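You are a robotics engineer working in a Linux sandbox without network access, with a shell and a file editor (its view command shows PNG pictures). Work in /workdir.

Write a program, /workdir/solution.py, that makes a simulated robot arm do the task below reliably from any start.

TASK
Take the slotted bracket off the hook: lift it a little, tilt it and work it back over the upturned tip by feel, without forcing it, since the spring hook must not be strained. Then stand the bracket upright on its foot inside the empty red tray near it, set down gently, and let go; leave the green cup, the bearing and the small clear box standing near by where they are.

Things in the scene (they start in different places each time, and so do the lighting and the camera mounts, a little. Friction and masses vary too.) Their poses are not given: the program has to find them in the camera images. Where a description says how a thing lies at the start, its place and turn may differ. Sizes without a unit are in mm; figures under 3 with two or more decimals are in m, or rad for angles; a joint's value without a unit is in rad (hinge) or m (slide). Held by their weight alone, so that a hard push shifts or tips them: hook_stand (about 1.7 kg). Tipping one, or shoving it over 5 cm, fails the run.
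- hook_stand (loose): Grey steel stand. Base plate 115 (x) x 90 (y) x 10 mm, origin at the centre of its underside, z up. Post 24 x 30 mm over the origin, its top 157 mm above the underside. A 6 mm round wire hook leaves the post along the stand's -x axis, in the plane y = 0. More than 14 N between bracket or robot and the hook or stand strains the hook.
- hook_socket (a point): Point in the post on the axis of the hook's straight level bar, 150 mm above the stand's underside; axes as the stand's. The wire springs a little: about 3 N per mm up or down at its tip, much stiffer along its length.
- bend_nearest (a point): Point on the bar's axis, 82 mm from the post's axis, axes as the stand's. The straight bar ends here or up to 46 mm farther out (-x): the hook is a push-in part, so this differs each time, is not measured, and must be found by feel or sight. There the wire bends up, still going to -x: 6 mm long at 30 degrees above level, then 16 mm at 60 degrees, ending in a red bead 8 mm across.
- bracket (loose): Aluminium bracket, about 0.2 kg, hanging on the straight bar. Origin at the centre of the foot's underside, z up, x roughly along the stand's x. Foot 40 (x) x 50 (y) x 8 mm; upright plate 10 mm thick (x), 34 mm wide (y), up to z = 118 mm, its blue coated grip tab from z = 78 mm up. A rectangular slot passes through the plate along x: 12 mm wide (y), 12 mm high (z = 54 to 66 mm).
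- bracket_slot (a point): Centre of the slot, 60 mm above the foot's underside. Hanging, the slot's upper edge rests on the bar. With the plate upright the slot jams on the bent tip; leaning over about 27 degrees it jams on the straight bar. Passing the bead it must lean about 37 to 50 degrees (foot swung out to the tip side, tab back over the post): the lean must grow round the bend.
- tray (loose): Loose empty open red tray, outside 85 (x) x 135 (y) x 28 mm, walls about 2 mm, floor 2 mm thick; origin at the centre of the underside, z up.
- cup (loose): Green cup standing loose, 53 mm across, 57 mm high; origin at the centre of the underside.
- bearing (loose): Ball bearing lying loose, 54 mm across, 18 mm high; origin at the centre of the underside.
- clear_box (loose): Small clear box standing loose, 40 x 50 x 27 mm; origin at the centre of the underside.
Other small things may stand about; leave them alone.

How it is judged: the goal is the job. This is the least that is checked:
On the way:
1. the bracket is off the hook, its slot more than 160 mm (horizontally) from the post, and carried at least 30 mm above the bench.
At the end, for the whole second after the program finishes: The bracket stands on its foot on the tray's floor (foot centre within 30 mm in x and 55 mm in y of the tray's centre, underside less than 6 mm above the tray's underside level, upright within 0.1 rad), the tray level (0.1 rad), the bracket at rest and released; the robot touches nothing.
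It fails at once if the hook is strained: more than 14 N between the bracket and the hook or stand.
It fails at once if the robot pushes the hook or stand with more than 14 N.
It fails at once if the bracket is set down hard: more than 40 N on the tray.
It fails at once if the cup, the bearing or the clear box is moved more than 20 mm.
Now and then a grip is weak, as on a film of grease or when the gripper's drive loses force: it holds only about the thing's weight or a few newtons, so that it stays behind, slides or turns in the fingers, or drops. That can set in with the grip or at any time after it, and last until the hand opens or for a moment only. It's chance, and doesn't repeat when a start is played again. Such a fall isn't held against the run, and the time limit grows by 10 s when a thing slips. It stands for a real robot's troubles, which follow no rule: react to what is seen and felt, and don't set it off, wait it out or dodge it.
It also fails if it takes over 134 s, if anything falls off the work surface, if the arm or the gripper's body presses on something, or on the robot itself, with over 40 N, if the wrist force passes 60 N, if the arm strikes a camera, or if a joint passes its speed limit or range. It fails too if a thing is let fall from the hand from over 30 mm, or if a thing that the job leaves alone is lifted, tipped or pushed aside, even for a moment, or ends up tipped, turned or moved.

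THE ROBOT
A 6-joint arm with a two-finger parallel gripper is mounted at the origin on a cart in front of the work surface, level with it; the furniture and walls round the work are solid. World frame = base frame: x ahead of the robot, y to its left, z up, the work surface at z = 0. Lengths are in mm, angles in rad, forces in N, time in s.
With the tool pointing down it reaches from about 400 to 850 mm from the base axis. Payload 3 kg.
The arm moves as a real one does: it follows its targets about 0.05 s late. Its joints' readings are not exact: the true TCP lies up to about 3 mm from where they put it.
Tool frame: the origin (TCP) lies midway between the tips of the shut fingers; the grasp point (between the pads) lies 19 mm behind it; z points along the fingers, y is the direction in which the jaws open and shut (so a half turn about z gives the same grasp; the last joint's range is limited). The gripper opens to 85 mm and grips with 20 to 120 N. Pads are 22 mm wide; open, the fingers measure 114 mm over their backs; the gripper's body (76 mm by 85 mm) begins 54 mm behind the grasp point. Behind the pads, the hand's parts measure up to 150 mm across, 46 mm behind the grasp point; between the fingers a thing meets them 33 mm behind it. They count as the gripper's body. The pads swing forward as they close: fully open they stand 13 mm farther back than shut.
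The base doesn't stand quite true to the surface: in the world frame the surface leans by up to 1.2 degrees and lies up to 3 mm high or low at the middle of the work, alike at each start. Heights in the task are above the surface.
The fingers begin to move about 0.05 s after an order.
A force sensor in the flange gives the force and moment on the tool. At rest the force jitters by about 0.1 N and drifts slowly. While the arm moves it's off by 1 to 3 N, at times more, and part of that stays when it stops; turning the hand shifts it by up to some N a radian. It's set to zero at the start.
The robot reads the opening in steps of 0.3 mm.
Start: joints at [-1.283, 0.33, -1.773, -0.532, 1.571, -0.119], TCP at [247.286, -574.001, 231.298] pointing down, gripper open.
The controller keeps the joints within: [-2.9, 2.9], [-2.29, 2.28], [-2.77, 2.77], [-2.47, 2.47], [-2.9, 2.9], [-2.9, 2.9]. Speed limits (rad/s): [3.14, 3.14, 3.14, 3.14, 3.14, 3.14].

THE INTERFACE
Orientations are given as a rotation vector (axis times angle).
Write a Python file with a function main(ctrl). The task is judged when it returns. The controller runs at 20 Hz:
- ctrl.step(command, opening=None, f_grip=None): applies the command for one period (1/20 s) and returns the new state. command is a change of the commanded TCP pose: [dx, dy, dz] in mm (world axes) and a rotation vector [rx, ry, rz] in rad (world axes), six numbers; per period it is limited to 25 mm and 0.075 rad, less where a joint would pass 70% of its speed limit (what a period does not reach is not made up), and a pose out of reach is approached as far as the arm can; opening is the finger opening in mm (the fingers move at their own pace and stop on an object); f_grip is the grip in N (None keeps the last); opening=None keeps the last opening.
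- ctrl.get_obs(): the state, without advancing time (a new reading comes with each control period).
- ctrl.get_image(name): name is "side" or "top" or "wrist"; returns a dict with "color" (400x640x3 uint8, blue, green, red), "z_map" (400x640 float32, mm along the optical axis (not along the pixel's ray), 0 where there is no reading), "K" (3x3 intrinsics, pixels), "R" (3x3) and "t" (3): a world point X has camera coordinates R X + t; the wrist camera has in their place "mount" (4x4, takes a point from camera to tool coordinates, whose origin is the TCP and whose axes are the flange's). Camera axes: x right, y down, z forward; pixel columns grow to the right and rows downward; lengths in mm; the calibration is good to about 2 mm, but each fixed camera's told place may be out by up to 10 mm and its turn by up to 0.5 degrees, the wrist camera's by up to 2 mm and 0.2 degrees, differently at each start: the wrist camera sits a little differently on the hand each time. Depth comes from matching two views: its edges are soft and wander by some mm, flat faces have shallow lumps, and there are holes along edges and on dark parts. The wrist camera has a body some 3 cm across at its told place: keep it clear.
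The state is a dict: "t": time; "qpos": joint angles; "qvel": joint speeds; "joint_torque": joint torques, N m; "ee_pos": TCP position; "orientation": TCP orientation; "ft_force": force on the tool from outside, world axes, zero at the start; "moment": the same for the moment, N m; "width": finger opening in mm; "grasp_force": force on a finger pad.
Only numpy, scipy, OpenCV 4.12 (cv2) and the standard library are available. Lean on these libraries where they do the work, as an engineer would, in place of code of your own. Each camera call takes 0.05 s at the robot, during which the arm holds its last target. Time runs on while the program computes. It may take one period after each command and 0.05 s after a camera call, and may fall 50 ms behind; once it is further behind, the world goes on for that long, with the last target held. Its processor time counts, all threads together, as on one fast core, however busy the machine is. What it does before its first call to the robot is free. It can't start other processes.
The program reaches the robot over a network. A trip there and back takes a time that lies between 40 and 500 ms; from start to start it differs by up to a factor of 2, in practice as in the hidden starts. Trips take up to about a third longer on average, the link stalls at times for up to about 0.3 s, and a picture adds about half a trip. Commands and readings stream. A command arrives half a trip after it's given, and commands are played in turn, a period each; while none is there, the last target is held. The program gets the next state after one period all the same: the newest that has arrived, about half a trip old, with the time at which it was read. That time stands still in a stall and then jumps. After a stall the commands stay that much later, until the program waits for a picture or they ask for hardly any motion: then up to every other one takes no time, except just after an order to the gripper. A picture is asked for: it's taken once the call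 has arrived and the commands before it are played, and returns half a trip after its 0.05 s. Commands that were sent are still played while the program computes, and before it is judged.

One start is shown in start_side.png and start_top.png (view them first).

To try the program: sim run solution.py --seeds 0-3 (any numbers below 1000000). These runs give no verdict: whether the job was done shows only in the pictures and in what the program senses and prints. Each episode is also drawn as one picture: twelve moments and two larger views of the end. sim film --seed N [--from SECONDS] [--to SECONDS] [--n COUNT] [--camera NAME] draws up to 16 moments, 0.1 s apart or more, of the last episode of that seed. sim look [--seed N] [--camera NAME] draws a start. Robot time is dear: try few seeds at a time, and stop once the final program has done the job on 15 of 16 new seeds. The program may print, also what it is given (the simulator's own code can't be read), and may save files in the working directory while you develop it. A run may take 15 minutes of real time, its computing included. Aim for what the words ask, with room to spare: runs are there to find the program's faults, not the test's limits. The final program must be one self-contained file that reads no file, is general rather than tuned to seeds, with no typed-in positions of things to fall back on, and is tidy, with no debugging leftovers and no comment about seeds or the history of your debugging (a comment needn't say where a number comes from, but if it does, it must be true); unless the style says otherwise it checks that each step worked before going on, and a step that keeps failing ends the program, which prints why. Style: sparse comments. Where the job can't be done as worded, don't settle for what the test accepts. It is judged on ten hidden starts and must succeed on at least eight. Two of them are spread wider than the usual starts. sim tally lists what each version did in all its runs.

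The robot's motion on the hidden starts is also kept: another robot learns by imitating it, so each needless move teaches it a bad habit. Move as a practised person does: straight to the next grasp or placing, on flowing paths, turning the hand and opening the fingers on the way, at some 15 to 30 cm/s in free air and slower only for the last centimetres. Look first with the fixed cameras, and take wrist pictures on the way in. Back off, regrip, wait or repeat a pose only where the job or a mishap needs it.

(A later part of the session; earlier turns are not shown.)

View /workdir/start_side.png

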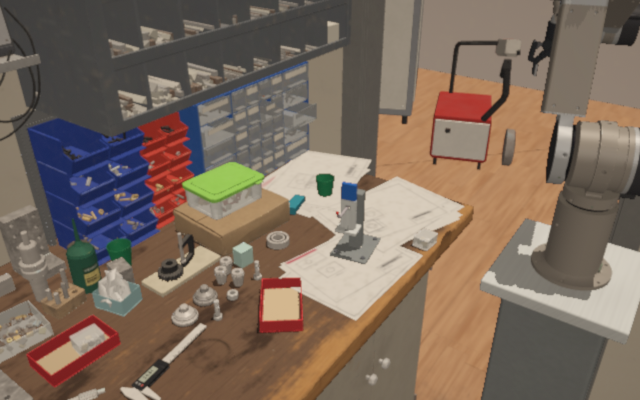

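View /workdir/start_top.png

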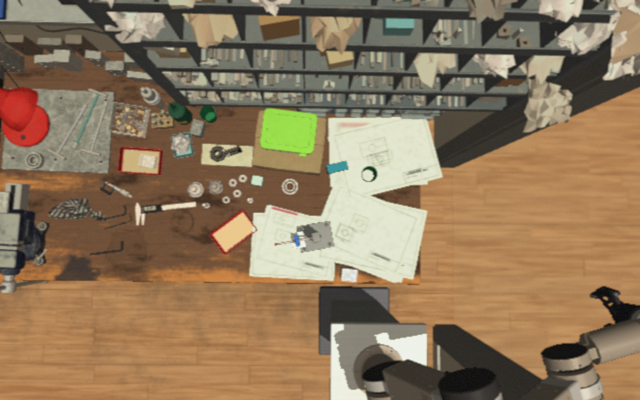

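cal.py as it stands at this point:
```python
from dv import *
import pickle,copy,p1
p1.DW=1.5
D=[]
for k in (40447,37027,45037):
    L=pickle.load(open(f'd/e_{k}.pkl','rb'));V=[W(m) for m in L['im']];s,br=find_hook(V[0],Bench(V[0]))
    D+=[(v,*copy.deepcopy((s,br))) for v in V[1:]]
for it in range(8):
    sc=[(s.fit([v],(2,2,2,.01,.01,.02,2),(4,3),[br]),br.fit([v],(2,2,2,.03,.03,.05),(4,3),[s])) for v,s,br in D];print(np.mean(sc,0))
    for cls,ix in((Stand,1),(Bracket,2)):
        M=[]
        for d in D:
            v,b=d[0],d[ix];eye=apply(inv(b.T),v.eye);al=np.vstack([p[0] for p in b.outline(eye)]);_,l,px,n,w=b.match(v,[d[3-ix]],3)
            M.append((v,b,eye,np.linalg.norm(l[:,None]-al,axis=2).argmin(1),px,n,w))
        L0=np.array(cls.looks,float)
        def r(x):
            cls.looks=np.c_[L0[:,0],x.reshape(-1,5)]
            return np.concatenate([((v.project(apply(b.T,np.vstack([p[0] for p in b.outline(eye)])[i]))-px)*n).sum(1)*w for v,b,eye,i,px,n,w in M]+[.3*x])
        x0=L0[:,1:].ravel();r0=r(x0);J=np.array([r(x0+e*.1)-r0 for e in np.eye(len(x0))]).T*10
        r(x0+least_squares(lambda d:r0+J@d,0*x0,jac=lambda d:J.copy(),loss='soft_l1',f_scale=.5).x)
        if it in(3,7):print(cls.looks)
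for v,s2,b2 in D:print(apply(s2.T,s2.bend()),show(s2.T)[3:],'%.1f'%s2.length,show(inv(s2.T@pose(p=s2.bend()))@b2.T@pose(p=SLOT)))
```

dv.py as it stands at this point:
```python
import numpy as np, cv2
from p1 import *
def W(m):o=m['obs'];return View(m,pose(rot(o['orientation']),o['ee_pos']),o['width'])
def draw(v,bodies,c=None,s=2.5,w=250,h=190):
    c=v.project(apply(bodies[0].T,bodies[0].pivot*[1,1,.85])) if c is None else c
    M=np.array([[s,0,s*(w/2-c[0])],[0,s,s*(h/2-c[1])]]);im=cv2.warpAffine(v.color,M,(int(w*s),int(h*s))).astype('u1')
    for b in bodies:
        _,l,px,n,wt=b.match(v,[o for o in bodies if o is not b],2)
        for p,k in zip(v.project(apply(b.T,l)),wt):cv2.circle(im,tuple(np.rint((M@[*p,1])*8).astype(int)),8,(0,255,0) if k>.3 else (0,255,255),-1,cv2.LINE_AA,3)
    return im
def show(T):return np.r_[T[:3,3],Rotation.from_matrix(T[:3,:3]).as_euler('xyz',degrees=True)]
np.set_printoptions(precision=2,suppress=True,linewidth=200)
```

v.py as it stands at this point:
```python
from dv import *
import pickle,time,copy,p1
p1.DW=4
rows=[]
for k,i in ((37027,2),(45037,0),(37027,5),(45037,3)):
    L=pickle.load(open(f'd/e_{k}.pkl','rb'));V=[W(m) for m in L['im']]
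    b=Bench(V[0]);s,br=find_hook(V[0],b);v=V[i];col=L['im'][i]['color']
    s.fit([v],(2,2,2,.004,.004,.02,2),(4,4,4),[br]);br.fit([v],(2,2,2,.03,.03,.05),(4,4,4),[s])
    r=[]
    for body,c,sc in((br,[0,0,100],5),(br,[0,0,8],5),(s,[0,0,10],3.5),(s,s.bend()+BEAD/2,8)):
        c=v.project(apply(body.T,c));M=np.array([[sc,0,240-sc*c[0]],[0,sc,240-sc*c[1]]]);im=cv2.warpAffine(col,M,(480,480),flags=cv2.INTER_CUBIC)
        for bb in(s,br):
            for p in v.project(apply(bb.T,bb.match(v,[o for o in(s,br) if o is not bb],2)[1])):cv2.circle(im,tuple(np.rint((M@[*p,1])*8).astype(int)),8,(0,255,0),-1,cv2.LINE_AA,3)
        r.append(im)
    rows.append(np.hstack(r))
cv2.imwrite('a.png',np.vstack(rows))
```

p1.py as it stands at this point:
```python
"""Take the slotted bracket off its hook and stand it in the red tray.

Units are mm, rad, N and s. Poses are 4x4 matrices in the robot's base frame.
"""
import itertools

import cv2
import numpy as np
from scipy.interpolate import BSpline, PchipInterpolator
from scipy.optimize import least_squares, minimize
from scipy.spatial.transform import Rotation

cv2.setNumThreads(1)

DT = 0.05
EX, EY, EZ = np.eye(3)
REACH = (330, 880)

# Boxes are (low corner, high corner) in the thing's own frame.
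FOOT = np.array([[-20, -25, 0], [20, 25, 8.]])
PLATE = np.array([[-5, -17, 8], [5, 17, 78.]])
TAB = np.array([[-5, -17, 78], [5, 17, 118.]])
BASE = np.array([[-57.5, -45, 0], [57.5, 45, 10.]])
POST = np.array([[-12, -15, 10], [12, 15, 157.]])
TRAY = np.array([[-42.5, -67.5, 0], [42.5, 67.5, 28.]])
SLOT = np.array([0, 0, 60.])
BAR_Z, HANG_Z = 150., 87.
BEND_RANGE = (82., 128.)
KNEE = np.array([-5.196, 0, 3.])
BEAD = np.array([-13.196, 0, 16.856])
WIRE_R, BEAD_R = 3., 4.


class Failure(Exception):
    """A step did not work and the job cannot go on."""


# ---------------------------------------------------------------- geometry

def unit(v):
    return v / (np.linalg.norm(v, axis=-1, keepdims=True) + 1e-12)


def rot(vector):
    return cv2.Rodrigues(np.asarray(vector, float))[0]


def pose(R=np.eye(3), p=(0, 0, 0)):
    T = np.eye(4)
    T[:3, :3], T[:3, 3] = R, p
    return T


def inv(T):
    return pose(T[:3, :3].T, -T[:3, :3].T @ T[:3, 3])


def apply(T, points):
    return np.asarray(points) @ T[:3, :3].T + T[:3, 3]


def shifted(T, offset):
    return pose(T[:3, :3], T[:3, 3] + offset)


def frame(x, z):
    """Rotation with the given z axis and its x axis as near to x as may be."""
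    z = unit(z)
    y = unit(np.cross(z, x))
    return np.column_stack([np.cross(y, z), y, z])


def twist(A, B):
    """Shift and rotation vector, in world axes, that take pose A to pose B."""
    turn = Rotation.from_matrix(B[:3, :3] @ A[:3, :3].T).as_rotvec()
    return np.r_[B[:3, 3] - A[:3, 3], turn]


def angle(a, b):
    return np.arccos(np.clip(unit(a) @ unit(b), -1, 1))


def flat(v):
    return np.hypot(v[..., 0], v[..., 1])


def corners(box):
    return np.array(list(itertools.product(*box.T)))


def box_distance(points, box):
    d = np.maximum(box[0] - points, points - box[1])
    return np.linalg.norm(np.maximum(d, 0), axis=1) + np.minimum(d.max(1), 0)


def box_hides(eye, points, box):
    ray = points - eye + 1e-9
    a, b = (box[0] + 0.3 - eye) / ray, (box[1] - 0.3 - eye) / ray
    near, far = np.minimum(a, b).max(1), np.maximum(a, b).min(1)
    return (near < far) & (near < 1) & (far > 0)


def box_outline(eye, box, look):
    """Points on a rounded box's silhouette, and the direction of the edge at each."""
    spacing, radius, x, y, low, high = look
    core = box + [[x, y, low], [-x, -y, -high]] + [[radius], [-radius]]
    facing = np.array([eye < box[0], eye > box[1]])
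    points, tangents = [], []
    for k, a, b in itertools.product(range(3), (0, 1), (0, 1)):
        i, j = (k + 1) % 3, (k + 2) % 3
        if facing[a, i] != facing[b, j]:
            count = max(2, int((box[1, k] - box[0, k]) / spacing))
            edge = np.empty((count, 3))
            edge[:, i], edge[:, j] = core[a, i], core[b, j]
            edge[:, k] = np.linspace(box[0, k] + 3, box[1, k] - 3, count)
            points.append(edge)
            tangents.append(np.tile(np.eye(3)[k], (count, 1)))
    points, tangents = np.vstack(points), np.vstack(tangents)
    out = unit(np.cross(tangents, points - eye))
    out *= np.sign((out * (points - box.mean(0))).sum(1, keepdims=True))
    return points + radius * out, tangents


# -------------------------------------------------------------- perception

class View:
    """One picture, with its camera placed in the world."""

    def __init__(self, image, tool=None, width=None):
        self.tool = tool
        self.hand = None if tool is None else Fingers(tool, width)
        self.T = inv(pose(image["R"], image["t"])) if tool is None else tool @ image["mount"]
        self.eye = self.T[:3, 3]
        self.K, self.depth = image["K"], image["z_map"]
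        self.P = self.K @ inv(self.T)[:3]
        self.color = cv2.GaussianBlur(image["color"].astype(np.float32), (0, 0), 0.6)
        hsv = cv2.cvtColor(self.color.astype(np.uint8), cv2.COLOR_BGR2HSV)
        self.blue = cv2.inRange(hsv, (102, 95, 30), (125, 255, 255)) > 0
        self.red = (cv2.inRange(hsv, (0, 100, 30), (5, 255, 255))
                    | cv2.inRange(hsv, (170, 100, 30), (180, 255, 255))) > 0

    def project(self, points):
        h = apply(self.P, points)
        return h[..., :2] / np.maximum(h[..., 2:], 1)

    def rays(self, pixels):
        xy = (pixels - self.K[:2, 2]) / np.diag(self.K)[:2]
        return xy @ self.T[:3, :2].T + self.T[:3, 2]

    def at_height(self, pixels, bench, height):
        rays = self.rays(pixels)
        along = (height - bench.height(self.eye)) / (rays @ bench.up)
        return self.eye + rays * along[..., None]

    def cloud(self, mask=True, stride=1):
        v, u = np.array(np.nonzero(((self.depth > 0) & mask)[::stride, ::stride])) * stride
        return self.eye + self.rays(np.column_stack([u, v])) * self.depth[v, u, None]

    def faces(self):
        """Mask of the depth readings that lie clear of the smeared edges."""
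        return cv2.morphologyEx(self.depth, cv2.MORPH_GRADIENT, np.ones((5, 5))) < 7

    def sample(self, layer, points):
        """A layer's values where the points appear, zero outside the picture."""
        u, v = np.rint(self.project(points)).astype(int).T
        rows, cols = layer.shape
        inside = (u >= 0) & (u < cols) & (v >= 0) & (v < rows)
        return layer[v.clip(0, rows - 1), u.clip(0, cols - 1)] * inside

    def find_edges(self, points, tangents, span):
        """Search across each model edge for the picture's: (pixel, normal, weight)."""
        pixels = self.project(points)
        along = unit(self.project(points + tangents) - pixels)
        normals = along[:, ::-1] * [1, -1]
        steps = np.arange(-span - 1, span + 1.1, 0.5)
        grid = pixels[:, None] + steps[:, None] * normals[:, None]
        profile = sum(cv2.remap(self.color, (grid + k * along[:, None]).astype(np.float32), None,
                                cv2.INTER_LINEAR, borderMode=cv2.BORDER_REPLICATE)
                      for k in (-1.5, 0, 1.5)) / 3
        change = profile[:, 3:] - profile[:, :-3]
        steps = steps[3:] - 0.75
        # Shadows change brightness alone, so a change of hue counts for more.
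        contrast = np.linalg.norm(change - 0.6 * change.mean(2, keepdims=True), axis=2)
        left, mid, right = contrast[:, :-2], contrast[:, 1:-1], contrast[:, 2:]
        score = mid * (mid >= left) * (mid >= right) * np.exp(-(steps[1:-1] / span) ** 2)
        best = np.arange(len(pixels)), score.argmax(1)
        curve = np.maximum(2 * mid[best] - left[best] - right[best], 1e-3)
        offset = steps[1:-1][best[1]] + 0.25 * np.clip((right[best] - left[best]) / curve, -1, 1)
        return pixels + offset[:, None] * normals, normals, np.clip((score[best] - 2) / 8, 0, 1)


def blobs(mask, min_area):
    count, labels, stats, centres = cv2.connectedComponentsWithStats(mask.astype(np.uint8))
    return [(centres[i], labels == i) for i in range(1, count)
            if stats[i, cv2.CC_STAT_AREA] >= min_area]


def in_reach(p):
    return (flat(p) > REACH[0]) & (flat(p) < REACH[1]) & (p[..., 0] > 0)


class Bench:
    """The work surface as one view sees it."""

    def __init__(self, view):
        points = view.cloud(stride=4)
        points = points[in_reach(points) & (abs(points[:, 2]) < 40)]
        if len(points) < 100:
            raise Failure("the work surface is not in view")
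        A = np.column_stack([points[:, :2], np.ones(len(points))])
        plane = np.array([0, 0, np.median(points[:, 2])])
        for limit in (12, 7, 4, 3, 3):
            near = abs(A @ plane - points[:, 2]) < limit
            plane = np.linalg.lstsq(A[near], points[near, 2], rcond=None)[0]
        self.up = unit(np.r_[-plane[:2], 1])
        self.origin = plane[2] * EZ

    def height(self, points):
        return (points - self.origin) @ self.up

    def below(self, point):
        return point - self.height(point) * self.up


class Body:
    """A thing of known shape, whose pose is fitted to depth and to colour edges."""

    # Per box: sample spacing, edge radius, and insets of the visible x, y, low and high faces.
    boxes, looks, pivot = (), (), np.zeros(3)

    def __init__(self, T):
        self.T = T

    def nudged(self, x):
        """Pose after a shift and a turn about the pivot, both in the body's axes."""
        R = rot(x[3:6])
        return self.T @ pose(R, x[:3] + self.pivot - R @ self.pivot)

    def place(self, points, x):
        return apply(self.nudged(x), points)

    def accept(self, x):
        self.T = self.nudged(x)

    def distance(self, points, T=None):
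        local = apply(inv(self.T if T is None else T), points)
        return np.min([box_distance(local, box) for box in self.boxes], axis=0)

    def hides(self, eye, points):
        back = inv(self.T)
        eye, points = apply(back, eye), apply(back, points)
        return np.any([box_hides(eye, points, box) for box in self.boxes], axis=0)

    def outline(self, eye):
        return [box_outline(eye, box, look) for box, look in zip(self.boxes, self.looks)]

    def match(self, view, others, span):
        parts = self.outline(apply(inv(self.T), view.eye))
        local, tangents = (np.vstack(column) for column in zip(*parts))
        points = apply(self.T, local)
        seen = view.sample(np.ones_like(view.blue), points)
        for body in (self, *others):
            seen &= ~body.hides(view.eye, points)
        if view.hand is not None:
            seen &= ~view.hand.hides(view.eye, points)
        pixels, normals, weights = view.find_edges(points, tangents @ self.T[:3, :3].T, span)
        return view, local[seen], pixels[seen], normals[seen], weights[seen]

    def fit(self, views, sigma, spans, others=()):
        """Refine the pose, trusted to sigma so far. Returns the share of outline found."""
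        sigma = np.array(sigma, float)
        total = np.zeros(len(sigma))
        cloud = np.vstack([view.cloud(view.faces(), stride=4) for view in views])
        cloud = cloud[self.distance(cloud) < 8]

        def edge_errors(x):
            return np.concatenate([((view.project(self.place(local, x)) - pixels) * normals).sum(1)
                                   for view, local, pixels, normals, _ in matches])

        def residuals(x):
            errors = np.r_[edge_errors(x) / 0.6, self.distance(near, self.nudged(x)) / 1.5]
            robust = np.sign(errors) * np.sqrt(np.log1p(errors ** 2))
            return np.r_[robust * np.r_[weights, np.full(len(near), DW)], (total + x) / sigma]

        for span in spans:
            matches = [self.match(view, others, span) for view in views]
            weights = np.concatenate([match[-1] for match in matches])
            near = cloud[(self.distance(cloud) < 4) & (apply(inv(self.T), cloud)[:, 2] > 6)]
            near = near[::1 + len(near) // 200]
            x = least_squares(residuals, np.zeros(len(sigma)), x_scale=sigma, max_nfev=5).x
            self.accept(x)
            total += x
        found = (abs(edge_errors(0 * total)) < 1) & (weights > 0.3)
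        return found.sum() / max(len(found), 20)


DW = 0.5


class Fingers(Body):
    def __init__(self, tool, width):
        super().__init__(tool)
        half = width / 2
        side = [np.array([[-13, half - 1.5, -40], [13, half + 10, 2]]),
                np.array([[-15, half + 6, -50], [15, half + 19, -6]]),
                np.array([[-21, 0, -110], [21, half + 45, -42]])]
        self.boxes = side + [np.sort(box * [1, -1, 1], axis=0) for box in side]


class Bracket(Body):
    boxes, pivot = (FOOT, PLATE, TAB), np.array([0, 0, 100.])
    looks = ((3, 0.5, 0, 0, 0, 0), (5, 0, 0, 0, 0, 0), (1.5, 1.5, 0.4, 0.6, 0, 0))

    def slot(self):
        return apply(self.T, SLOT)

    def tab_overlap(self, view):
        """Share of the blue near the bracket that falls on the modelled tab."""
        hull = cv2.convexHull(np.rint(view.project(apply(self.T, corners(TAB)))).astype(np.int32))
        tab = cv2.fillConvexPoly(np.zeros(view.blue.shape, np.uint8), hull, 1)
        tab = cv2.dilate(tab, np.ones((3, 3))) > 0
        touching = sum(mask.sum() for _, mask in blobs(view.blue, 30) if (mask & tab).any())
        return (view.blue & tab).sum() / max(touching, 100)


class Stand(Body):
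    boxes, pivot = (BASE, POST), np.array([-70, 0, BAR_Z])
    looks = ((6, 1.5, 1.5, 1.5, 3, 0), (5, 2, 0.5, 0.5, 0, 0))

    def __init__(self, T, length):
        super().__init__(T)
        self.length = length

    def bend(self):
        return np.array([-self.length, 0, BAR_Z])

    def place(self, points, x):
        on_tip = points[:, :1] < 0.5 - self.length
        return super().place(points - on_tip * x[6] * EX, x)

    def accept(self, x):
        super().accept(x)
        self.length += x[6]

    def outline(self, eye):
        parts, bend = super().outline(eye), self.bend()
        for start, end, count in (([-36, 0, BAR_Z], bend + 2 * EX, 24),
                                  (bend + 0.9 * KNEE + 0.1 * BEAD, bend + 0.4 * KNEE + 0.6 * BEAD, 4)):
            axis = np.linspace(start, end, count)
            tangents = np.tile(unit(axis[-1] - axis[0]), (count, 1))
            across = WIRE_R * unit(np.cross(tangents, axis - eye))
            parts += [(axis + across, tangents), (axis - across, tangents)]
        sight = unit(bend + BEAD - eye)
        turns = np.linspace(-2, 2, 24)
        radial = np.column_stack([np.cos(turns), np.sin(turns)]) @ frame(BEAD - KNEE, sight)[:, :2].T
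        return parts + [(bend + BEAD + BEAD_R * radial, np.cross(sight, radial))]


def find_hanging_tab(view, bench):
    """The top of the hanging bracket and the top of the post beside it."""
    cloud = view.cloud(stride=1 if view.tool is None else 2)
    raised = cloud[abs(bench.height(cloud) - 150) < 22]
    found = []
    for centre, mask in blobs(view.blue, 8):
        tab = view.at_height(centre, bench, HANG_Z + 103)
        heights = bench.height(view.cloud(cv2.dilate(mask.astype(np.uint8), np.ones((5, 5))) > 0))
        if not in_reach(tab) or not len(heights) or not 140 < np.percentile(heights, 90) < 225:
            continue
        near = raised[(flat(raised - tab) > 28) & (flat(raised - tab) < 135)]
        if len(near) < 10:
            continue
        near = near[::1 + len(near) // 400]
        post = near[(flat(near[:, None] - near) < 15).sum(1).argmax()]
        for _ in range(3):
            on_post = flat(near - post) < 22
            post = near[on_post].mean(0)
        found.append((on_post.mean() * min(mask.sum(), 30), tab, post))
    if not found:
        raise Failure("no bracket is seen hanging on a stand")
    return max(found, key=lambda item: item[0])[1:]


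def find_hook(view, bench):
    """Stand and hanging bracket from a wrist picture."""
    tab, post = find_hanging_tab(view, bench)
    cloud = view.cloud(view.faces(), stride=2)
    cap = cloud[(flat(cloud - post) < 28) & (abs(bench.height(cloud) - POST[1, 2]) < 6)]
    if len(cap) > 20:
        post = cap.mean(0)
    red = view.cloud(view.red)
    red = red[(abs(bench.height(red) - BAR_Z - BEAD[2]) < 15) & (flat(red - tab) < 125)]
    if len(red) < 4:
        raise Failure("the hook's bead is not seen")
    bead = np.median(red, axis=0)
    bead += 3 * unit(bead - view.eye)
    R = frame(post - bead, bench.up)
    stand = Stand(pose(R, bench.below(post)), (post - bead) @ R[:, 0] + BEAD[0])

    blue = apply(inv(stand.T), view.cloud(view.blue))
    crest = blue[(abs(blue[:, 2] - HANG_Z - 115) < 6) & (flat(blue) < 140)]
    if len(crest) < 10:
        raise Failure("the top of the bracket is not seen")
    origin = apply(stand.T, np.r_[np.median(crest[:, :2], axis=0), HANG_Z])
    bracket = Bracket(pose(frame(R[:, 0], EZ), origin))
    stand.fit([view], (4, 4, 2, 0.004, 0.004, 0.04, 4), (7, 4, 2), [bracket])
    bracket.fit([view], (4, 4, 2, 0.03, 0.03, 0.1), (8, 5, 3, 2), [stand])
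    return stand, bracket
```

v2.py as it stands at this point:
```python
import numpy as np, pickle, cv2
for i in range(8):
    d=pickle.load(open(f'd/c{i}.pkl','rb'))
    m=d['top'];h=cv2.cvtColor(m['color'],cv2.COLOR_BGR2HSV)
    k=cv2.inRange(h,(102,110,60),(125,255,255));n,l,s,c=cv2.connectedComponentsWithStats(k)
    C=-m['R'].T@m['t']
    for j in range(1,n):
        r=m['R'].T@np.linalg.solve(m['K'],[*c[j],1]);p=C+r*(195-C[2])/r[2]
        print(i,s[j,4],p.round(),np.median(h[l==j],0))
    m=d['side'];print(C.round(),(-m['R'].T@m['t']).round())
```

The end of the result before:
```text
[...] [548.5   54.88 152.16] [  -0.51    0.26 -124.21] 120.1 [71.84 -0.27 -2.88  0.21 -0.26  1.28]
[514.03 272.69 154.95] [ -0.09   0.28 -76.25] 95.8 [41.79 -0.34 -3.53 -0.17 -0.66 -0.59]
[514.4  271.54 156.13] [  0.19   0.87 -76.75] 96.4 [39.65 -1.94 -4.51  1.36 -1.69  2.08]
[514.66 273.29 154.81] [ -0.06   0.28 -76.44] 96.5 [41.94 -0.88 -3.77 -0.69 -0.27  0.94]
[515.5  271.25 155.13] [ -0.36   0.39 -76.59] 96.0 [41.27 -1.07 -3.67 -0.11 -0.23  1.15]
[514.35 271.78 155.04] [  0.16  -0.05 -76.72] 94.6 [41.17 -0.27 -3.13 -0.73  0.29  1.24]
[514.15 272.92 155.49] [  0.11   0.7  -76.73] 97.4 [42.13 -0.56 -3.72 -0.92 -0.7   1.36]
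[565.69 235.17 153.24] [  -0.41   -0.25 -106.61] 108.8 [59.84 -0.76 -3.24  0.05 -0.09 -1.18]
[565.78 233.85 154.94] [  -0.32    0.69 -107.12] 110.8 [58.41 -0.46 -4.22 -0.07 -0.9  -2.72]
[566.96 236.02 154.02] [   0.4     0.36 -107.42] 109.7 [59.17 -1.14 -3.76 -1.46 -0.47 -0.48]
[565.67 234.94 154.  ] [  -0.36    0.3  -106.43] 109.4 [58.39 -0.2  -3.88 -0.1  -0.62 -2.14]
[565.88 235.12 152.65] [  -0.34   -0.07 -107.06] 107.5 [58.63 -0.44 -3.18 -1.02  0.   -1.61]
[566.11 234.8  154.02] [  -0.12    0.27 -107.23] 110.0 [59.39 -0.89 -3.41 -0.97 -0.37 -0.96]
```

```bash
cd /workdir; python3 - <<'E'
s=open('p1.py').read()
s=s.replace("a, b = (box[0] + 0.3 - eye) / ray, (box[1] - 0.3 - eye) / ray","a, b = (box[0] + inset - eye) / ray, (box[1] - inset - eye) / ray").replace("def box_hides(eye, points, box):","def box_hides(eye, points, box, inset):")
s=s.replace("def hides(self, eye, points):","def hides(self, eye, points, inset=-0.5):").replace("box_hides(eye, points, box) for","box_hides(eye, points, box, inset) for")
s=s.replace("# -------------------------------------------------------------- perception",'''def box_faces(eye, box):
    """Points well inside those faces of a box that the eye sees fairly squarely."""
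    points = [np.empty((0, 3))]
    for k, side in itertools.product(range(3), (0, 1)):
        axes = [np.linspace(low + 4, high - 4, min(7, int(high - low) // 5 + 1)) for low, high in box.T]
        axes[k] = [box[side, k]]
        face = np.array(list(itertools.product(*axes)))
        points.append(face[unit(eye - face)[:, k] * (2 * side - 1) > 0.55])
    return np.vstack(points)


# -------------------------------------------------------------- perception''')
a=s.index('    def match(');b=s.index('DW = 0.5')
s=s[:a]+'''    def visible(self, view, points, others, margin):
        seen = view.sample(np.ones_like(view.blue), points) & ~self.hides(view.eye, points, 1.8)
        for body in (view.hand, *others):
            seen &= ~body.hides(view.eye, points, -margin)
        return seen

    def match(self, view, others, span):
        parts = self.outline(apply(inv(self.T), view.eye))
        local, tangents = (np.vstack(column) for column in zip(*parts))
        points = apply(self.T, local)
        seen = self.visible(view, points, others, 0.5)
        pixels, normals, weights = view.find_edges(points, tangents @ self.T[:3, :3].T, span)
        return view, local[seen], pixels[seen], normals[seen], weights[seen]

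    def sound(self, view, others):
        local = np.vstack([box_faces(apply(inv(self.T), view.eye), box) for box in self.boxes])
        points = apply(self.T, local)
        depths = view.sample(view.depth * view.faces, points)
        seen = self.visible(view, points, others, 3) & (abs(apply(view.P, points)[:, 2] - depths) < 10)
        return view, local[seen], depths[seen]

    def fit(self, views, sigma, spans, others=()):
        """Refine the pose, trusted to sigma so far. Returns the share of outline found."""
        sigma = np.array(sigma, float)
        total = np.zeros(len(sigma))

        def edge_errors(x):
            return np.concatenate([((view.project(self.place(local, x)) - pixels) * normals).sum(1)
                                   for view, local, pixels, normals, _ in matches])

        def depth_errors(x):
            return np.concatenate([(apply(view.P, self.place(local, x))[:, 2] - depths) / depths
                                   for view, local, depths in soundings])

        def residuals(x):
            return np.r_[weights * tempered(edge_errors(x) / (0.3 * span)),
                         DW * tempered(depth_errors(x) / 0.005), (total + x) / sigma]

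        for span in spans:
            matches = [self.match(view, others, span) for view in views]
            soundings = [self.sound(view, others) for view in views]
            weights = np.concatenate([match[-1] for match in matches])
            x = least_squares(residuals, np.zeros(len(sigma)), x_scale=sigma, max_nfev=6).x
            self.accept(x)
            total += x
        found = (abs(edge_errors(0 * total)) < 1) & (weights > 0.3)
        return found.sum() / max(len(found), 20)


def tempered(errors):
    """Residuals whose squares give a Cauchy loss."""
    return np.sign(errors) * np.sqrt(np.log1p(errors ** 2))


'''+s[b:]
a=s.index('    def faces(self)');b=s.index('    def sample(')
s=s[:a]+s[b:]
s=s.replace("view.faces()","view.faces").replace("        self.P = self.K","        self.faces = cv2.morphologyEx(self.depth, cv2.MORPH_GRADIENT, np.ones((5, 5))) < 0.022 * self.depth\n        self.P = self.K")
open('p1.py','w').write(s)
E
sed -i 's/p1.DW=1.5/p1.DW=2/; s/+\[.3\*x\]/+[1.5*x]/; s/(4,3),\[/(5,3,2),[/g' cal.py; OMP_NUM_THREADS=1 python3 cal.py
```

```text
[0.79 0.85]
[0.83 0.89]
[0.83 0.88]
[0.83 0.89]
[[ 6.    4.18  0.45  0.48  3.7  -1.25]
 [ 5.    2.42  0.33  0.41  0.9   0.08]]
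[[  3.     0.88   0.25   0.51   0.11   0.18]
 [  5.    -0.87   0.4    0.32  -0.   -12.42]
 [  1.5    2.24   0.2    0.3    0.06   0.31]]
[0.83 0.87]
[0.83 0.88]
[0.83 0.88]
[0.83 0.88]
[[ 6.    4.12  0.38  0.43  3.44 -0.83]
 [ 5.    2.43  0.34  0.38  0.6   0.21]]
[[  3.     1.66   0.15   0.58   0.64   0.08]
 [  5.    -0.46   0.35   0.17  -1.35 -24.55]
 [  1.5    2.31   0.18   0.29   0.02   0.5 ]]
[548.55  54.77 152.47] [  -0.64    0.25 -124.05] 118.8 [71.2   0.13 -3.44  0.3   0.12 -0.41]
[548.11  54.44 152.23] [  -0.42    0.12 -124.25] 118.2 [71.38  0.1  -3.34 -0.27 -0.12  0.26]
[549.85  55.73 152.84] [  -0.6     0.26 -124.  ] 118.8 [71.57  0.16 -3.15  0.43 -0.25  0.5 ]
[547.68  53.84 152.55] [  -0.48    0.26 -124.11] 117.8 [70.48 -0.47 -3.26 -1.45 -0.58 -0.32]
[548.7   54.81 151.16] [  -0.51    0.2  -124.15] 118.8 [71.73 -0.03 -3.32  0.03 -0.48  0.66]
[548.45  54.93 152.16] [  -0.73    0.27 -124.04] 118.9 [71.63  0.25 -2.94  0.4  -0.35  0.67]
[513.96 272.73 154.99] [ -0.28   0.43 -76.16] 95.2 [41.45 -0.11 -3.47  0.03 -0.34 -0.29]
[514.1  271.79 154.84] [ -0.2    0.45 -76.28] 95.1 [41.37  0.12 -3.48 -0.12 -0.36  0.23]
[514.64 273.33 154.77] [ -0.24   0.45 -76.25] 95.3 [41.68 -0.44 -3.61 -0.39 -0.41  0.02]
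[515.85 271.23 155.86] [ -0.33   0.65 -76.57] 94.8 [40.79 -0.68 -4.22 -0.1  -0.59  0.23]
[514.72 271.15 155.76] [ -0.17   0.5  -76.17] 94.8 [40.95 -0.33 -3.58 -0.47 -0.43  0.7 ]
[514.14 272.84 155.13] [ -0.19   0.52 -76.32] 95.5 [41.74 -0.19 -3.8  -0.5  -0.48  0.02]
[565.82 235.24 153.9 ] [  -0.53    0.23 -106.83] 108.8 [59.42 -0.13 -3.22  0.01 -0.6  -1.25]
[565.65 234.53 153.2 ] [  -0.44   -0.03 -106.84] 108.5 [59.05 -0.06 -3.32 -0.15 -0.02 -1.79]
[566.72 236.12 153.88] [  -0.47    0.22 -106.97] 108.5 [58.84 -0.47 -3.15 -0.6  -0.43 -1.02]
[566.46 235.07 154.  ] [  -1.      0.26 -106.5 ] 108.5 [59.57 -3.7  -3.93  1.56  0.41 -2.48]
[565.82 235.   152.87] [  -0.58    0.1  -106.85] 108.5 [58.99 -0.23 -3.07 -0.49 -0.28 -1.7 ]
[565.84 234.95 153.71] [  -0.53    0.2  -106.82] 108.7 [59.12 -0.44 -3.69 -0.14 -0.47 -1.41]
```

```bash
cd /workdir; python3 - <<'E'
s=open('p1.py').read()
s=s.replace("((3, 0.5, 0, 0, 0, 0), (5, 0, 0, 0, 0, 0), (1.5, 1.5, 0.4, 0.6, 0, 0))","((3, 0.9, 0.25, 0.45, 0, 0.2), (5, 0, 0.3, 0.2, 0, -3), (1.5, 2.2, 0.2, 0.3, 0, 0.35))")
s=s.replace("((6, 1.5, 1.5, 1.5, 3, 0), (5, 2, 0.5, 0.5, 0, 0))","((6, 3, 0.4, 0.45, 3.5, 0), (5, 2.4, 0.35, 0.4, 0.7, 0.2))")
s=s.replace("DW = 0.5\n\n\n","").replace("DW * tempered","2 * tempered")
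a=s.index("    cap = cloud[");
s=s[:a]+'''    cap = cloud[(flat(cloud - post) < 28) & (abs(bench.height(cloud) - POST[1, 2]) < 16)]
    if len(cap) < 20:
        raise Failure("the top of the post is not seen")
    heights = bench.height(cap)
    post = cap[abs(heights - np.percentile(heights, 75)) < 3].mean(0)
    red = view.cloud(view.red)
    red = red[(abs(bench.height(red) - BAR_Z - BEAD[2]) < 18) & (flat(red - post) < 165)]
    if len(red) < 4:
        raise Failure("the hook's bead is not seen")
    bead = np.median(red, axis=0)
    bead += 3 * unit(bead - view.eye)
    R = frame(post - bead, EZ)
    stand = Stand(pose(R, post - POST[1, 2] * EZ), (post - bead) @ R[:, 0] + BEAD[0])

    blue = apply(inv(stand.T), view.cloud(view.blue))
    crest = blue[(abs(blue[:, 2] - HANG_Z - TAB[1, 2]) < 6) & (flat(blue) < 140)]
    if len(crest) < 10:
        raise Failure("the top of the bracket is not seen")
    bracket = Bracket(stand.T @ pose(p=np.r_[np.median(crest[:, :2], axis=0), HANG_Z]))
    shares = (stand.fit([view], (4, 4, 2, 0.01, 0.01, 0.04, 4), (8, 5, 3, 2), [bracket]),
              bracket.fit([view], (4, 4, 2, 0.03, 0.03, 0.1), (8, 5, 3, 2), [stand]))
    if min(shares) < 0.5 or not BEND_RANGE[0] - 6 < stand.length < BEND_RANGE[1] + 6:
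        raise Failure("the stand and the bracket do not look as they should")
    return stand, bracket


def fit_tray(view, guesses, blockers=()):
    """Lay the tray's walls on the red pixels. Returns its pose and the mean miss in pixels."""
    rim = corners(TRAY)[[0, 2, 6, 4, 0]] * [0.976, 0.985, 0]
    ring = np.vstack([np.linspace(a, b, 14, endpoint=False) for a, b in zip(rim, rim[1:])])
    walls = np.vstack([ring + z * EZ for z in (11, 19, 27)])
    gaps = cv2.distanceTransform((~view.red).astype(np.uint8), cv2.DIST_L2, 3)

    def misses(T):
        pixels = view.project(apply(T, walls))
        return map_coordinates(gaps, pixels.T[::-1], order=1, mode="nearest")

    def moved(x):
        return start @ pose(rot(x[2] / 60 * EZ), (x[0], x[1], 0))

    start = min(guesses, key=lambda T: np.minimum(misses(T), 8).mean())
    seen = view.sample(np.ones_like(view.red), apply(start, walls))
    for body in blockers:
        seen &= ~body.hides(view.eye, apply(start, walls), -4)
    if seen.mean() < 0.3:
        return start, np.inf
    walls = walls[seen]
    T = moved(least_squares(lambda x: misses(moved(x)), np.zeros(3), loss="soft_l1", max_nfev=30).x)
    return T, np.minimum(misses(T), 5).mean()


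def find_tray(view, bench, near):
    """The empty red tray nearest to a point."""
    trays = []
    for centre, mask in blobs(cv2.dilate(view.red.astype(np.uint8), np.ones((5, 5))), 200):
        middle = bench.below(view.at_height(centre, bench, 12))
        if not in_reach(middle):
            continue
        guesses = [pose(rot(yaw * EZ), middle + (dx, dy, -3))
                   for yaw in np.arange(12) * np.pi / 12
                   for dx, dy in itertools.product((-50, -25, 0, 25, 50), repeat=2)]
        T, miss = fit_tray(view, guesses)
        floor = apply(T, [(x, y, 14) for x in (-10, 0, 10) for y in (-25, 0, 25)])
        if miss < 1 and view.sample(view.red, floor).mean() < 0.7:
            trays.append(T)
    if not trays:
        raise Failure("no empty red tray is seen within reach")
    return min(trays, key=lambda T: flat(T[:3, 3] - near))
'''
s=s.replace("from scipy.optimize import least_squares, minimize","from scipy.ndimage import gaussian_filter1d, map_coordinates\nfrom scipy.optimize import least_squares")
open('p1.py','w').write(s)
E
cat > p2.py <<'E'


# ------------------------------------------------------------------ the arm

JOINT_AXES = np.array([EZ, EY, -EY, EY, EZ, -EY])
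LINKS = np.array([275.52 * EZ, 361.9 * EZ, 314.84 * EZ, 74.2 * EY, 232.02 * EZ, -226.9 * EY])
FLANGE = np.column_stack([EZ, -EX, -EY])
JOINT_RANGE = np.array([2.9, 2.28, 2.77, 2.47, 2.9, 2.9])
# Dry friction makes a reversing joint stick; a short lead on its target frees it.
FRICTION_LEAD = np.array([4.4, 4.3, 4.5, 4.5, 3.0, 3.0]) * 1e-3
LEAD_DECAY = 0.78
SPEED, ACCELERATION, TURN_RADIUS = 280., 600., 280.


def kinematics(q):
    """Tool pose and Jacobian."""
    R, p, origins, axes = np.eye(3), np.zeros(3), [], []
    for axis, link, value in zip(JOINT_AXES, LINKS, q):
        origins.append(p)
        axes.append(R @ axis)
        R = R @ rot(axis * value)
        p = p + R @ link
    return pose(R @ FLANGE, p), np.hstack([np.cross(axes, p - np.array(origins)), axes]).T


def joint_margin(path, q):
    """Least distance from the joints' limits along a tool path that starts near q."""
    margin = np.inf
    for goal in path:
        for _ in range(12):
            T, J = kinematics(q)
            step = np.linalg.solve(J, twist(T, goal))
            q = q + step / max(1, abs(step).max() / 0.4)
            if abs(step).max() < 0.05:
                break
        else:
            return -np.inf
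        margin = min(margin, (JOINT_RANGE - abs(q)).min(), abs(q[[2, 4]]).min() - 0.25)
    return margin


def curve(start, goal, vias=(), turning=(0, 0.85)):
    """Poses along a spline that rounds the via points, turning over the given part of it."""
    knots = np.array([start[:3, 3], *vias, goal[:3, 3]])
    degree = min(2, len(knots) - 1)
    breaks = np.r_[[0] * degree, np.linspace(0, 1, len(knots) - degree + 1), [1] * degree]
    points = BSpline(breaks, knots, degree)(np.linspace(0, 1, 61))
    run = np.r_[0, np.cumsum(np.linalg.norm(np.diff(points, axis=0), axis=1) + 1e-6)]
    share = np.interp(run / run[-1], turning, (0, 1))
    turn = twist(start, goal)[3:]
    return [pose(rot(turn * s * s * (3 - 2 * s)) @ start[:3, :3], p) for s, p in zip(share, points)]


def advanced(T, step):
    return pose(rot(step[3:]) @ T[:3, :3], T[:3, 3] + step[:3])


def paced(path, speed=SPEED, entry=15., arrival=15.):
    """One pose per period along a path: brisk in the middle, slow at the end."""
    steps = np.array([twist(a, b) for a, b in zip(path, path[1:])])
    lengths = np.linalg.norm(steps * np.repeat([1, TURN_RADIUS], 3), axis=1) + 1e-6
    run = np.r_[0, np.cumsum(lengths)]
    done, v = 0., entry
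    while done < run[-1]:
        left = run[-1] - done
        v = min(v + ACCELERATION * DT, speed, arrival + 4 * left,
                np.sqrt(arrival ** 2 + 1.4 * ACCELERATION * left))
        done = min(done + v * DT, run[-1])
        i = np.searchsorted(run, done) - 1
        yield advanced(path[i], steps[i] * (done - run[i]) / lengths[i])


class Arm:
    """Keeps the commanded pose, so that moves can be given as absolute targets."""

    def __init__(self, ctrl):
        self.ctrl = ctrl
        self.obs = ctrl.get_obs()
        self.target = self.sent = self.tool()
        self.sense, self.lead = np.zeros(6), np.zeros(6)
        self.forces = deque([self.obs["ft_force"]], maxlen=20)
        self.waits = []

    def tool(self):
        return pose(rot(self.obs["orientation"]), self.obs["ee_pos"])

    def force(self, count=3):
        return np.mean(list(self.forces)[-count:], axis=0)

    def delay(self):
        """Time from giving a command to feeling its effect."""
        return np.median(self.waits) / 1.5 + 0.1

    def step(self, target, precise=False, **hand):
        J = kinematics(self.obs["qpos"])[1]
        sense = np.clip(self.sense + np.linalg.solve(J, twist(self.target, target)) / 2e-4, -1, 1)
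        self.lead = LEAD_DECAY * self.lead + precise * FRICTION_LEAD * (sense - self.sense)
        sent = advanced(target, J @ self.lead)
        self.obs = self.ctrl.step(twist(self.sent, sent), **hand)
        self.target, self.sent, self.sense = target, sent, sense
        self.forces.append(self.obs["ft_force"])

    def follow(self, poses, **options):
        for target in poses:
            self.step(target, **options)

    def look(self, camera):
        if self.lead.any():
            self.lead[:] = 0
            self.step(self.target)
        before = self.obs["t"]
        image = self.ctrl.get_image(camera)
        self.obs = self.ctrl.get_obs()
        self.waits.append(self.obs["t"] - before)
        return View(image, self.tool(), self.obs["width"]) if camera == "wrist" else View(image)

    def set_fingers(self, opening, force=None):
        """Move the fingers and wait until they have stopped."""
        first, widths = self.obs["width"], {}
        for _ in range(50):
            self.step(self.target, opening=opening, f_grip=force)
            widths[self.obs["t"]] = self.obs["width"]
            last = list(widths.values())[-3:]
            arrived = abs(last[-1] - opening) < 0.6 * abs(first - opening)
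            if arrived and opening > first:
                break
            if len(last) == 3 and np.ptp(last) < 0.35 and abs(last[-1] - first) > 2:
                break


# ------------------------------------------------------------------ the job

GRIP_FORCE, GRIP_DEPTH, OPENING = 60., 28., 32.
LIFT, HOVER = 3., 46.

# The way of the slot's centre that keeps farthest from the wire:
# distance out from the bend, height over the bar's axis, and lean in degrees.
PASSAGE = np.array([(-6, 0, 9), (-2.5, 0.3, 14), (-0.6, 1, 19), (1.3, 1.8, 26), (3, 2.8, 33),
                    (4.6, 4, 40), (6.2, 5.4, 46), (7.5, 7, 49), (8.7, 9, 50), (10.9, 13.2, 50),
                    (13.2, 16.9, 49), (17, 21.5, 47), (23, 28, 44)])


def holding(arm):
    return arm.obs["width"] > 6


def grip_pose(roll=0.):
    """The tool in the bracket's frame, its pads on the tab's broad faces."""
    R = rot(-roll * EX) @ np.column_stack([EY, EX, -EZ])
    return pose(R, (TAB[1, 2] - GRIP_DEPTH / 2) * EZ + GRIP_DEPTH / 2 * R[:, 2])


def see_held(view, held, others=()):
    """The bracket between the pads, where it can only have slid or turned in their plane."""
    bracket = Bracket(view.tool @ held)
    share = bracket.fit([view], (2, 4, 4, 0.1, 0.004, 0.004), (8, 5, 3, 2), others)
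    return bracket, share


def unhook(arm, stand, held):
    to_tool = pose(p=-SLOT) @ inv(held)
    hook = stand.T @ pose(p=stand.bend())
    start = inv(hook) @ arm.target @ inv(to_tool)
    rows = np.vstack([(-start[0, 3], 0, 0), PASSAGE]) * [1, 1, np.pi / 180]
    changes = np.diff(rows, axis=0)
    speeds = np.interp(rows[1:, 0], (-6, -2.5, 11, 23), (22, 9, 9, 25))
    times = np.r_[0, np.cumsum(np.maximum(flat(changes) / speeds, abs(changes[:, 2]) / 0.22))]
    way = PchipInterpolator(times, rows)
    error = twist(pose(p=(start[0, 3], 0, 0)), start)
    zero, give, t, rate = arm.obs["ft_force"], np.zeros(3), 0., 0.
    for tick in range(500):
        out, up, lean = way(t)
        slot = pose(rot(lean * EY), (-out, 0, up))
        force = hook[:3, :3].T @ (arm.force() - zero)
        load = np.linalg.norm(force)
        across = force - (force @ slot[:3, 0]) * slot[:3, 0]
        excess = np.clip(np.linalg.norm(across) - 1.5 - 1.5 * lean, 0, 5)
        give = np.clip(give + 0.2 / arm.delay() * DT * excess * unit(across), -4, 4)
        rate = min(rate + 0.15, np.interp(load, (4.5, 7.5, 9), (1, 0, -1)))
        t = np.clip(t + rate * DT, 0, times[-1])
        slot = shifted(advanced(slot, error * max(0, 1 - tick / 12)), give)
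        arm.step(hook @ slot @ to_tool, precise=True)
        LOG.append((arm.obs['t'], out, up, lean, *force, *give, *apply(inv(hook) @ arm.tool() @ held, SLOT), twist(np.eye(4), inv(hook) @ arm.tool() @ held)[4], arm.obs['grasp_force']))  #DBG
        if t >= times[-1]:
            return
    raise Failure("the bracket keeps jamming on the hook")


def do_job(arm):
    top, side = arm.look("top"), arm.look("side")
    tab, post = find_hanging_tab(top, Bench(top))
    tray = find_tray(side, Bench(side), post)
    over = pose(frame(post - tab, EZ), tab + (70 - 103) * EZ) @ grip_pose()
    arm.follow(paced(curve(arm.target, over), arrival=30), opening=OPENING)
    view = arm.look("wrist")
    stand, bracket = find_hook(view, Bench(view))
    NOTE('hang', view, stand, bracket)  #DBG
    goal = bracket.T @ grip_pose()
    arm.follow(paced(curve(arm.target, goal, [goal[:3, 3] + 55 * EZ, goal[:3, 3] + 30 * EZ], (0, 0.5))))
    arm.set_fingers(0, GRIP_FORCE)
    arm.target = arm.sent = arm.tool()
    arm.follow(paced([arm.target, shifted(arm.target, LIFT * EZ)], speed=7), precise=True)
    view = arm.look("wrist")
    bracket, share = see_held(view, inv(grip_pose()), [stand])
    s2 = stand.fit([view], (2, 2, 2, 0.003, 0.003, 0.005, 0.5), (5, 3, 2), [bracket])
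    NOTE('lift %.2f %.2f' % (share, s2), view, stand, bracket)  #DBG
    camera_error = apply(inv(view.tool) @ bracket.T, bracket.pivot)[1] * view.tool[:3, 1]
    stand.T = shifted(stand.T, -camera_error)
    held = inv(view.tool) @ shifted(bracket.T, -camera_error)
    unhook(arm, stand, held)

    up = stand.T[:3, 2]
    tray = pose(frame(tray[:3, 0], up), tray[:3, 3] - (tray[:3, 3] - stand.T[:3, 3]) @ up * up)
    now = arm.target @ held
    spot = min((tray @ pose(rot(k * np.pi / 2 * EZ), 2 * EZ) for k in range(4)), key=lambda T: np.linalg.norm(twist(now, T)[3:]))
    a, b = now @ pose(p=SLOT), spot @ pose(p=SLOT + HOVER * EZ)
    vias = [a[:3, 3] - 50 * stand.T[:3, 0] + 20 * EZ, np.r_[b[:2, 3], a[2, 3]]]
    arm.follow(paced([T @ pose(p=-SLOT) @ inv(held) for T in curve(a, b, vias)], entry=25, arrival=30))
    view = arm.look("wrist")
    bracket, share = see_held(view, held)
    t2, miss = fit_tray(view, [tray], [view.hand, bracket])
    NOTE('tray %.2f %.2f %s' % (share, miss, twist(tray, t2)), view, stand, bracket)  #DBG
    spot = t2 @ inv(tray) @ spot
    held = inv(view.tool) @ bracket.T
    goal = shifted(spot @ inv(held), 3 * up)
    arm.follow(paced(curve(arm.target, goal, [goal[:3, 3] + 30 * up], (0, 0.6)), arrival=4))
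    for tick in range(200):
        arm.step(shifted(arm.target, -0.6 / arm.delay() * DT * up), precise=True)
        if tick > 5 and arm.force(2)[2] - np.median(np.array(arm.forces)[-14:-3, 2]) > 2:
            break
    print('touch', twist(spot @ inv(held), arm.tool())[:3], arm.delay())  #DBG
    arm.step(arm.tool(), precise=True)
    arm.set_fingers(OPENING)
    arm.follow(paced([arm.target, shifted(arm.target, 70 * up)], arrival=30))
    view = arm.look("wrist")
    bracket = Bracket(spot)
    share = bracket.fit([view], (4, 4, 2, 0.03, 0.03, 0.1), (8, 5, 3, 2))
    NOTE('end %.2f %s' % (share, twist(spot, bracket.T)), view, stand, bracket)  #DBG


def main(ctrl):
    try:
        do_job(Arm(ctrl))
        print("The bracket stands in the tray.")
    except Failure as failure:
        print(f"Stopped: {failure}.")
E
sed -i 's/^import itertools/import itertools\nfrom collections import deque/' p1.py
cat > p3.py <<'E'

import pickle,copy,time
np.set_printoptions(precision=2,suppress=True,linewidth=200)
LOG=[];NOTES=[];REC={'obs':[],'im':[]}
def show(T):return np.r_[T[:3,3],Rotation.from_matrix(T[:3,:3]).as_euler('xyz',degrees=True)]
def NOTE(s,view,stand,br):
    o=REC['im'][-1]['obs']
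    print('%.1f'%o['t'],s,'L=%.1f'%stand.length,'slot',show(inv(stand.T@pose(p=stand.bend()))@br.T@pose(p=SLOT)).round(1),'hand',show(grip_pose()@inv(view.tool)@br.T@pose(p=SLOT)).round(1),'w %.1f g %.0f'%(o['width'],o['grasp_force']))
    NOTES.append((len(REC['im'])-1,stand.T.copy(),stand.length,br.T.copy()))
class Rec:
    def __init__(s,c):s.c=c;s.n=0
    def get_obs(s):return s.c.get_obs()
    def step(s,c,**k):
        k=INJECT(s,k)
        o=s.c.step(c,**k);REC['obs'].append(o);return o
    def get_image(s,n):
        m=s.c.get_image(n);REC['im'].append(dict(m,obs=s.c.get_obs()));return m
def INJECT(s,k):return k
_main=main
def main(ctrl):
    try:_main(Rec(ctrl))
    finally:
        k=int(abs(REC['im'][0]['t'][0])*1000)%100000
        if LOG:L=np.array(LOG);print('key',k,'max felt %.1f'%np.linalg.norm(L[:,4:7],axis=1).max(),'give',L[-1,7:10],'qmax',abs(np.array([o['qpos'] for o in REC['obs']])).max(0))
        else:print('key',k)
        pickle.dump(dict(REC,log=LOG,notes=NOTES),open(f'd/r_{k}.pkl','wb'))
E
cat > v.py <<'E'
from dv import *
import pickle,time
R=[]
for i in range(8):
    v=View(pickle.load(open(f'd/c{i}.pkl','rb'))['side']);t=time.process_time();T=find_tray(v,Bench(v),np.array([500,100,0]));print(show(T),fit_tray(v,[T])[1],time.process_time()-t)
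E
OMP_NUM_THREADS=1 python3 v.py; cat p1.py p2.py p3.py > dev.py; sim run dev.py --seeds 0-2
```

```text
[479.39 329.15 -10.34   0.     0.     8.14] 0.06341668 0.04139475599999998
[410.43 311.11   3.53   0.     0.   170.66] 0.14499958 0.04757808800000002
seed 0: ran (24.98 s, 0.26 s of it while the program computed)
  peaks (forces smoothed over 0.04 s; joint_speed as a share of its limit): {'wrist_N': 6.68, 'joint_speed': 0.24}
  printed:
    4.2 hang L=118.8 slot [71.6 -0.  -3.2  0.3 -0.2  0.5] hand [  4.5  -1.7 -17.6  -0.6  -0.1   4.1] w 32.1 g 0
    6.9 lift 0.74 0.80 L=119.1 slot [71.9 -0.5 -1.1  0.3 -0.2  0.6] hand [ 0.9 -0.2 59.5  0.1  0.1  0.1] w 9.0 g 60
    17.9 tray 0.78 0.20 [ 2.78 -8.3  -0.11 -0.    0.   -0.02] L=119.1 slot [-187.3 -207.8  -47.6   -0.1   -0.1   41.9] hand [ 1.   0.1 52.8 -0.1  0.  -0.2] w 8.4 g 65
    touch [-0.02  0.3  -0.27] 0.43333333333333335
    23.5 end 0.88 [-0.15  0.09 -0.15 -0.01  0.02  0.01] L=119.1 slot [-182.5 -201.1  -88.2   -0.9   -0.2   41.5] hand [  2.1   1.7 -16.6  -0.9  -0.3   0.2] w 32.1 g 0
    The bracket stands in the tray.
    key 40447 max felt 5.1 give [1.35 0.76 2.51] qmax [1.28 0.52 2.48 1.65 2.43 0.51]
seed 1: ran (24.7 s, 0.33 s of it while the program computed)
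  peaks (forces smoothed over 0.04 s; joint_speed as a share of its limit): {'wrist_N': 8.74, 'joint_speed': 0.32}
  printed:
    5.7 hang L=95.2 slot [41.5 -0.4 -3.8 -0.3 -0.4  0.2] hand [ 12.4   5.2 -12.8  -0.8   0.   -2.5] w 32.1 g 0
    8.5 lift 0.95 0.95 L=95.4 slot [39.8 -1.2 -2.  -1.1 -0.9  0.1] hand [-0.6 -1.5 58.9 -0.6 -0.4 -0.1] w 9.0 g 61
    17.7 tray 1.00 0.58 [ 4.09 -0.99 -0.03 -0.    0.   -0.01] L=95.4 slot [-62.2 -90.4 -40.8   1.2   0.1 -23. ] hand [-0.6 -0.7 59.5  0.5 -0.4 -0.1] w 9.0 g 61
    touch [-0.04  0.02  0.48] 0.500000000000001
    23.2 end 0.96 [ 2.12  0.85  1.94  0.   -0.    0.01] L=95.4 slot [-59.6 -85.6 -86.1   0.3   0.1 -22.9] hand [-1.6  2.9 -7.9  0.9 -0.2  0.4] w 32.1 g 0
    The bracket stands in the tray.
    key 37027 max felt 3.1 give [0. 0. 0.] qmax [1.28 0.4  2.36 1.11 2.43 0.66]
seed 2: ran (2.6 s, 0.09 s of it while the program computed)
  peaks (forces smoothed over 0.04 s; joint_speed as a share of its limit): {'wrist_N': 0.03, 'joint_speed': 0.0}
  printed:
    Stopped: no empty red tray is seen within reach.
    key 45037
seed 0 drawn, picture: /workdir/pics/film_15_0.png
seed 1 drawn, picture: /workdir/pics/film_15_1.png
3 run
Traceback (most recent call last):
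  File "/workdir/v.py", line 5, in <module>
    v=View(pickle.load(open(f'd/c{i}.pkl','rb'))['side']);t=time.process_time();T=find_tray(v,Bench(v),np.array([500,100,0]));print(show(T),fit_tray(v,[T])[1],time.process_time()-t)
                                                                                  ~~~~~~~~~^^^^^^^^^^^^^^^^^^^^^^^^^^^^^^^^^^
  File "/workdir/p1.py", line 474, in find_tray
    raise Failure("no empty red tray is seen within reach")
p1.Failure: no empty red tray is seen within reach
```

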